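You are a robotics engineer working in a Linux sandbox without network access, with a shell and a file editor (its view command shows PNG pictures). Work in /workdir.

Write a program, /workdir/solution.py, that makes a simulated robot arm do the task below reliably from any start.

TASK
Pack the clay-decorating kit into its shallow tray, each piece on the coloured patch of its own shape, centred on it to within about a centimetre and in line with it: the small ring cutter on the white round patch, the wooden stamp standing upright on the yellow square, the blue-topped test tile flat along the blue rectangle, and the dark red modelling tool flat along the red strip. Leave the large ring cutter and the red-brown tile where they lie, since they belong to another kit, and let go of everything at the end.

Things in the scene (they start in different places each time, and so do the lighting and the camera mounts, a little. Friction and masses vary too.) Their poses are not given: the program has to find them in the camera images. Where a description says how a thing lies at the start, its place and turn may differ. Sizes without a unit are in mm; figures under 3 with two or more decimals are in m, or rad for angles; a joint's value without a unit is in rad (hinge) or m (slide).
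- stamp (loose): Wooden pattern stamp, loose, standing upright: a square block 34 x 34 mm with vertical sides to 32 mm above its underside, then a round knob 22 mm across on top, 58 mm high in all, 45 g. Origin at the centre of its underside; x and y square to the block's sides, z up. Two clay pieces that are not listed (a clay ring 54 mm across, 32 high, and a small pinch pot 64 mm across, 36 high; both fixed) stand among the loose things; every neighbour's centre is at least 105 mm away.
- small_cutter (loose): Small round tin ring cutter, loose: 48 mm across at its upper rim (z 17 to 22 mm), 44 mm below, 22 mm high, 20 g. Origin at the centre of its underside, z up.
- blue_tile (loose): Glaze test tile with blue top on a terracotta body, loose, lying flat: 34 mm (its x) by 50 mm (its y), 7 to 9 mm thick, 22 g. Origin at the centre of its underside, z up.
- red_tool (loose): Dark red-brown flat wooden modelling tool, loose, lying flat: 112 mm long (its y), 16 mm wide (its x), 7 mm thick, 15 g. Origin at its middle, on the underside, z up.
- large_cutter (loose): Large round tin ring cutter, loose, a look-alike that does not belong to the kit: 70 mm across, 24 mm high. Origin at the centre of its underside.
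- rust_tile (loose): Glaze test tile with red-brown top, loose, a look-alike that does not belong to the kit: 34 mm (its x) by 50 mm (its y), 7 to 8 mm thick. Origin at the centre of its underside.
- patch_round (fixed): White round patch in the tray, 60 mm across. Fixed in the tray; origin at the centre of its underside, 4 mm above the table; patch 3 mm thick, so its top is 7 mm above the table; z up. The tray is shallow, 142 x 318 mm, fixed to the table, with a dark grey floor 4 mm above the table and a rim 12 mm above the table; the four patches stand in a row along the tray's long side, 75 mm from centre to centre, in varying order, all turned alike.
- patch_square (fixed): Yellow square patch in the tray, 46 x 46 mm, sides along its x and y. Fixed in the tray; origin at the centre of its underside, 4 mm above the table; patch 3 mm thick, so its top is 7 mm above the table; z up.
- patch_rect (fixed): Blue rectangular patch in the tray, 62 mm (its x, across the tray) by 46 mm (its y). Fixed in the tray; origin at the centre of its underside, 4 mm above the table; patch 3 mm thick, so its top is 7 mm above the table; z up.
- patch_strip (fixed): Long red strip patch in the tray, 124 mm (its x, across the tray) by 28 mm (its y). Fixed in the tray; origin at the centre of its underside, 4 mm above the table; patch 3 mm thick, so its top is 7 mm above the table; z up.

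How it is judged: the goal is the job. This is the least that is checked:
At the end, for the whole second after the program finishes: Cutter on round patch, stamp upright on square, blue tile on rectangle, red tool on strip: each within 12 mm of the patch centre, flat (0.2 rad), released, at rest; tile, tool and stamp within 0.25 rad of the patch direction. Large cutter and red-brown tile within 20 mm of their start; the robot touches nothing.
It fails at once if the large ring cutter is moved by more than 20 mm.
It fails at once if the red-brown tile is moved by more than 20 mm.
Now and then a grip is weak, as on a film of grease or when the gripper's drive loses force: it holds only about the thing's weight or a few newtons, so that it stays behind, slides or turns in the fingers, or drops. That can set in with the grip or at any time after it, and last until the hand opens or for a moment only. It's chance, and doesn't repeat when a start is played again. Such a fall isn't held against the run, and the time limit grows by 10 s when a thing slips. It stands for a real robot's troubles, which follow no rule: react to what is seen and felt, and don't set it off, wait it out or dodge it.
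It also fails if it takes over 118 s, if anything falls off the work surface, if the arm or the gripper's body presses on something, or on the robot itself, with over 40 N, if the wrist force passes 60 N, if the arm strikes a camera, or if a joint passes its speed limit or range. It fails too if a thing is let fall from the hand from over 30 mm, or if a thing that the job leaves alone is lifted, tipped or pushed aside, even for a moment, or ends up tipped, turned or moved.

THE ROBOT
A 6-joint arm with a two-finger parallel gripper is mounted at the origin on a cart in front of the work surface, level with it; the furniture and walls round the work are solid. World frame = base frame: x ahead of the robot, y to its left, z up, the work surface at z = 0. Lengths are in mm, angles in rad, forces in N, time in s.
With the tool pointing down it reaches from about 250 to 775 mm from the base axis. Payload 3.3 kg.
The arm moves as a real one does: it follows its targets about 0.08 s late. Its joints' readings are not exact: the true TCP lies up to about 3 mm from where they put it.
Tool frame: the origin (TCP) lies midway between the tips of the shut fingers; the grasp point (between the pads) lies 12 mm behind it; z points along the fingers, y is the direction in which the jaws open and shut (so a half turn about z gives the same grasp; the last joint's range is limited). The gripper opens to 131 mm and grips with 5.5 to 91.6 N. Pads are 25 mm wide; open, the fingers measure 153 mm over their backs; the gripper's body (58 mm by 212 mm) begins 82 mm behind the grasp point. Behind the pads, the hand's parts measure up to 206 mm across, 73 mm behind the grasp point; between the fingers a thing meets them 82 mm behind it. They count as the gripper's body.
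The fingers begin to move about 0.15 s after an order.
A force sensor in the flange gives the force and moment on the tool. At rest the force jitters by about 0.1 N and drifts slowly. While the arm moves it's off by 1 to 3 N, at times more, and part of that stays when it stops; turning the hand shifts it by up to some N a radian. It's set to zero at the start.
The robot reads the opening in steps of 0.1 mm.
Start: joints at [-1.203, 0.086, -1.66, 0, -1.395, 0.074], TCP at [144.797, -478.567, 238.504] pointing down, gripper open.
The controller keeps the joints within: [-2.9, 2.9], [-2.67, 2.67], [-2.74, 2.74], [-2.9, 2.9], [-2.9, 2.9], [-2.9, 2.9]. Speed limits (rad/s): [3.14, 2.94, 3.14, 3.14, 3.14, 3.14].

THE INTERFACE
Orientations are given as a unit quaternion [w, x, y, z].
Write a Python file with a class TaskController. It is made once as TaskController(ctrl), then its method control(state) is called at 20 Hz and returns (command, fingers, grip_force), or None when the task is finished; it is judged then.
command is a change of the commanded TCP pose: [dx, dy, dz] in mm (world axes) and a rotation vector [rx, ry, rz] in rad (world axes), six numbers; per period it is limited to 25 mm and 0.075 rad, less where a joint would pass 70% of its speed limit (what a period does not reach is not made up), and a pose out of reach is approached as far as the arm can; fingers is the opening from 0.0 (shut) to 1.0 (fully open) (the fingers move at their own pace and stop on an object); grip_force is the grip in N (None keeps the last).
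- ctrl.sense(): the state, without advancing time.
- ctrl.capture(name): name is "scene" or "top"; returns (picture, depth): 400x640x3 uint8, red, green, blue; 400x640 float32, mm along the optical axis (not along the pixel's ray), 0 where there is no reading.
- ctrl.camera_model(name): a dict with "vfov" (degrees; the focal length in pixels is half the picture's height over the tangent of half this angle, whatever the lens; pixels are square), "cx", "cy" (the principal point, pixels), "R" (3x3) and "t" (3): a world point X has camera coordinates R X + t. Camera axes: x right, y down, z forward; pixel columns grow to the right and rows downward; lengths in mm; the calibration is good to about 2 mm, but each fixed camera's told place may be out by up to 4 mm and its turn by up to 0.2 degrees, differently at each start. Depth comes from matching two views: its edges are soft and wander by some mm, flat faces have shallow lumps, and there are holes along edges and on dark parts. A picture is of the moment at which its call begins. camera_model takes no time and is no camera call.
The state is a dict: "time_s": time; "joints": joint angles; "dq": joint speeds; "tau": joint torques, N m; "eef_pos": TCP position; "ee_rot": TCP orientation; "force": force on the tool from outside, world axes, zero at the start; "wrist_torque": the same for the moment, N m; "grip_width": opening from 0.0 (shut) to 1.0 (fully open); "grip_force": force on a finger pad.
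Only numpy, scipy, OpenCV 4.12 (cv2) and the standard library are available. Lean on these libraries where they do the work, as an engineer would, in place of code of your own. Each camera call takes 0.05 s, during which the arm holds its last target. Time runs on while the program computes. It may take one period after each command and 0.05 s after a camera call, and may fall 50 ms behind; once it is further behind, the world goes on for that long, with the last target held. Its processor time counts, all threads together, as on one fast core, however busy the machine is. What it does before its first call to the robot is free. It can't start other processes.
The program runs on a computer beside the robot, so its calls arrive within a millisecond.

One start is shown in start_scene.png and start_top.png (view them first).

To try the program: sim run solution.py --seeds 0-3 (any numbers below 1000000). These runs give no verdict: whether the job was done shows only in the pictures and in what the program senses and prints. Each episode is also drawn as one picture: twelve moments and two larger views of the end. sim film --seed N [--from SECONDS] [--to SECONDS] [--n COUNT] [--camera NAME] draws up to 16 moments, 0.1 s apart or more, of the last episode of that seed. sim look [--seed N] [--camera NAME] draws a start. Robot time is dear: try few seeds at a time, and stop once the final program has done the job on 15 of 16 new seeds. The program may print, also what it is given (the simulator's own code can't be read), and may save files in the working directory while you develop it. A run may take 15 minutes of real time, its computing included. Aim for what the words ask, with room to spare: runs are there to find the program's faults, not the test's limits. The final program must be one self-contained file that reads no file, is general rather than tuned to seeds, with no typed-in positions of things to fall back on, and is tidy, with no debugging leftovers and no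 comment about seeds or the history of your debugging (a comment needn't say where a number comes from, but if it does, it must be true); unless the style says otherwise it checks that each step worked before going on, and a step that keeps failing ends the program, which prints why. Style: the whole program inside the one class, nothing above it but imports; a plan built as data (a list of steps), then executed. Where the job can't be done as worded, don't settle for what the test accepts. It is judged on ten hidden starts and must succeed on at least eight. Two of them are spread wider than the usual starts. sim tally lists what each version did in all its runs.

View /workdir/start_scene.png

View /workdir/start_top.png

```bash
cd /workdir; ls -la; sim --help; nproc; python3 -V
```

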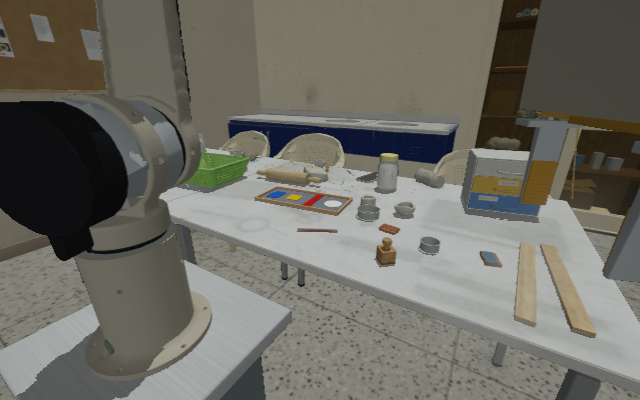

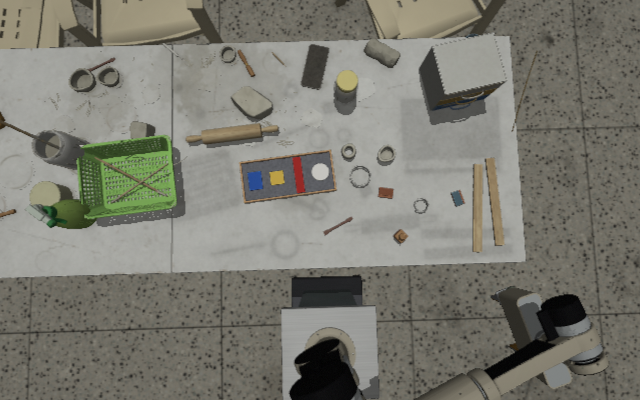

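```text
total 668
drwxr-xr-x  3 agent agent   4096 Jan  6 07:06 .
drwxr-xr-x 23 root  root    4096 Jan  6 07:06 ..
drwxr-xr-x  2 agent agent   4096 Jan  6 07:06 pics
-rw-r--r--  1 agent agent 313628 Jan  1  1970 start_scene.png
-rw-r--r--  1 agent agent 354670 Jan  1  1970 start_top.png
usage: sim [-h] {run,look,film,tally} ...

positional arguments:
  {run,look,film,tally}

options:
  -h, --help            show this help message and exit
4
Python 3.13.15
```

```bash
cd /workdir; sim run --help; sim look --help; sim film --help; sim tally; mkdir -p data; cat > grab.py <<'E'
import numpy as np, pickle, os, time
class TaskController:
    def __init__(s, ctrl):
        s.c=ctrl
    def control(s, st):
        d={'state':st}
        for n in ('top','scene'):
            d[n]=[s.c.capture(n) for _ in range(4)]
            d[n+'_m']=s.c.camera_model(n)
        k=len(os.listdir('/workdir/data'))
        pickle.dump(d,open('/workdir/data/%d.pkl'%time.time_ns(),'wb'))
        print(st, d['top_m'], d['scene_m'])
        return None
E
sim run grab.py --seeds 0-1; ls data pics
```

```text
usage: sim run [-h] [--seeds SEEDS] [--film] program

positional arguments:
  program

options:
  -h, --help     show this help message and exit
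  --seeds SEEDS
  --film
usage: sim look [-h] [--seed SEED] [--camera CAMERA]

options:
  -h, --help       show this help message and exit
  --seed SEED
  --camera CAMERA
usage: sim film [-h] [--seed SEED] [--from START] [--to STOP] [--n N]
                [--camera CAMERA]

options:
  -h, --help       show this help message and exit
  --seed SEED
  --from START
  --to STOP
  --n N
  --camera CAMERA
no runs yet
seed 0: ran (1.7 s)
  peaks (forces smoothed over 0.04 s; joint_speed as a share of its limit): {'wrist_N': 0.05, 'joint_speed': 0.0}
  printed:
    {'time_s': 0.0, 'joints': array([-1.20301233e+00,  8.64900070e-02, -1.66076851e+00,  1.18110936e-04,
           -1.39520066e+00,  7.39680428e-02]), 'dq': array([ 1.41234904e-03, -7.66959909e-04, -2.71672595e-03, -1.07494680e-03,
           -2.41232126e-03, -2.60671990e-05]), 'tau': array([ 4.39812172e-03, -2.85868756e+01,  1.91101203e+01, -9.82076034e-01,
            2.04029845e-03,  2.78129032e-03]), 'eef_pos': array([ 144.75036134, -478.34958764,  238.08622163]), 'ee_rot': array([-2.80922192e-04,  8.02990256e-01, -5.95991995e-01, -3.34931921e-04]), 'force': array([0., 0., 0.]), 'wrist_torque': array([-6.27189659e-05, -8.82475888e-04,  5.33818842e-04]), 'grip_force': 0.0, 'grip_width': 0.9998932764140877} {'vfov': 53.463544528887034, 'cx': 324.98360920467195, 'cy': 195.64751992048903, 'R': array([[ 0.00408612, -0.99998974,  0.00195447],
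           [-0.99462825, -0.00426636, -0.10342363],
           [ 0.10343091, -0.00152137, -0.99463548]]), 't': array([  19.31619463,  548.28628951, 1295.820711  ])} {'vfov': 71.25650360758192, 'cx': 324.22587397866084, 'cy': 199.5466580454462, 'R': array([[ 0.48620417, -0.87336768, -0.02888606],
           [-0.34228365, -0.15992637, -0.92588631],
           [ 0.80401953,  0.46005701, -0.37669634]]), 't': array([-261.64414423,  210.72632613,  449.85971905])}
seed 1: ran (1.7 s)
  peaks (forces smoothed over 0.04 s; joint_speed as a share of its limit): {'wrist_N': 0.05, 'joint_speed': 0.0}
  printed:
    {'time_s': 0.0, 'joints': array([-1.20299738e+00,  8.65037156e-02, -1.66078937e+00,  1.03221442e-04,
           -1.39519644e+00,  7.40076087e-02]), 'dq': array([-4.78767997e-04,  5.66145713e-04, -2.31338329e-03, -5.06008537e-05,
            2.85006715e-03,  2.36008822e-03]), 'tau': array([ 5.92401587e-03, -2.85961027e+01,  1.91136030e+01, -9.81031057e-01,
            9.81591545e-03,  6.51931366e-03]), 'eef_pos': array([ 144.74989234, -478.3418376 ,  238.07043563]), 'ee_rot': array([-2.82837197e-04,  8.02983694e-01, -5.96000825e-01, -3.51679174e-04]), 'force': array([0., 0., 0.]), 'wrist_torque': array([0.0102284 , 0.00681854, 0.00385417]), 'grip_force': 0.0, 'grip_width': 0.9998932764140877} {'vfov': 53.463544528887034, 'cx': 324.98360920467195, 'cy': 195.64751992048903, 'R': array([[-0.01933667, -0.99979271,  0.00637438],
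           [-0.99670842,  0.01877419, -0.07886606],
           [ 0.07873004, -0.00787841, -0.99686484]]), 't': array([  11.61540812,  517.78310589, 1305.97446107])} {'vfov': 71.25650360758192, 'cx': 324.22587397866084, 'cy': 199.5466580454462, 'R': array([[ 0.49359128, -0.8696863 , -0.00365882],
           [-0.32935059, -0.18302625, -0.92629886],
           [ 0.80491977,  0.45841808, -0.37677186]]), 't': array([-260.02923808,  216.23814175,  430.6215572 ])}
2 run
data:
1799219244861379948.pkl
1799219245246917858.pkl

pics:
```

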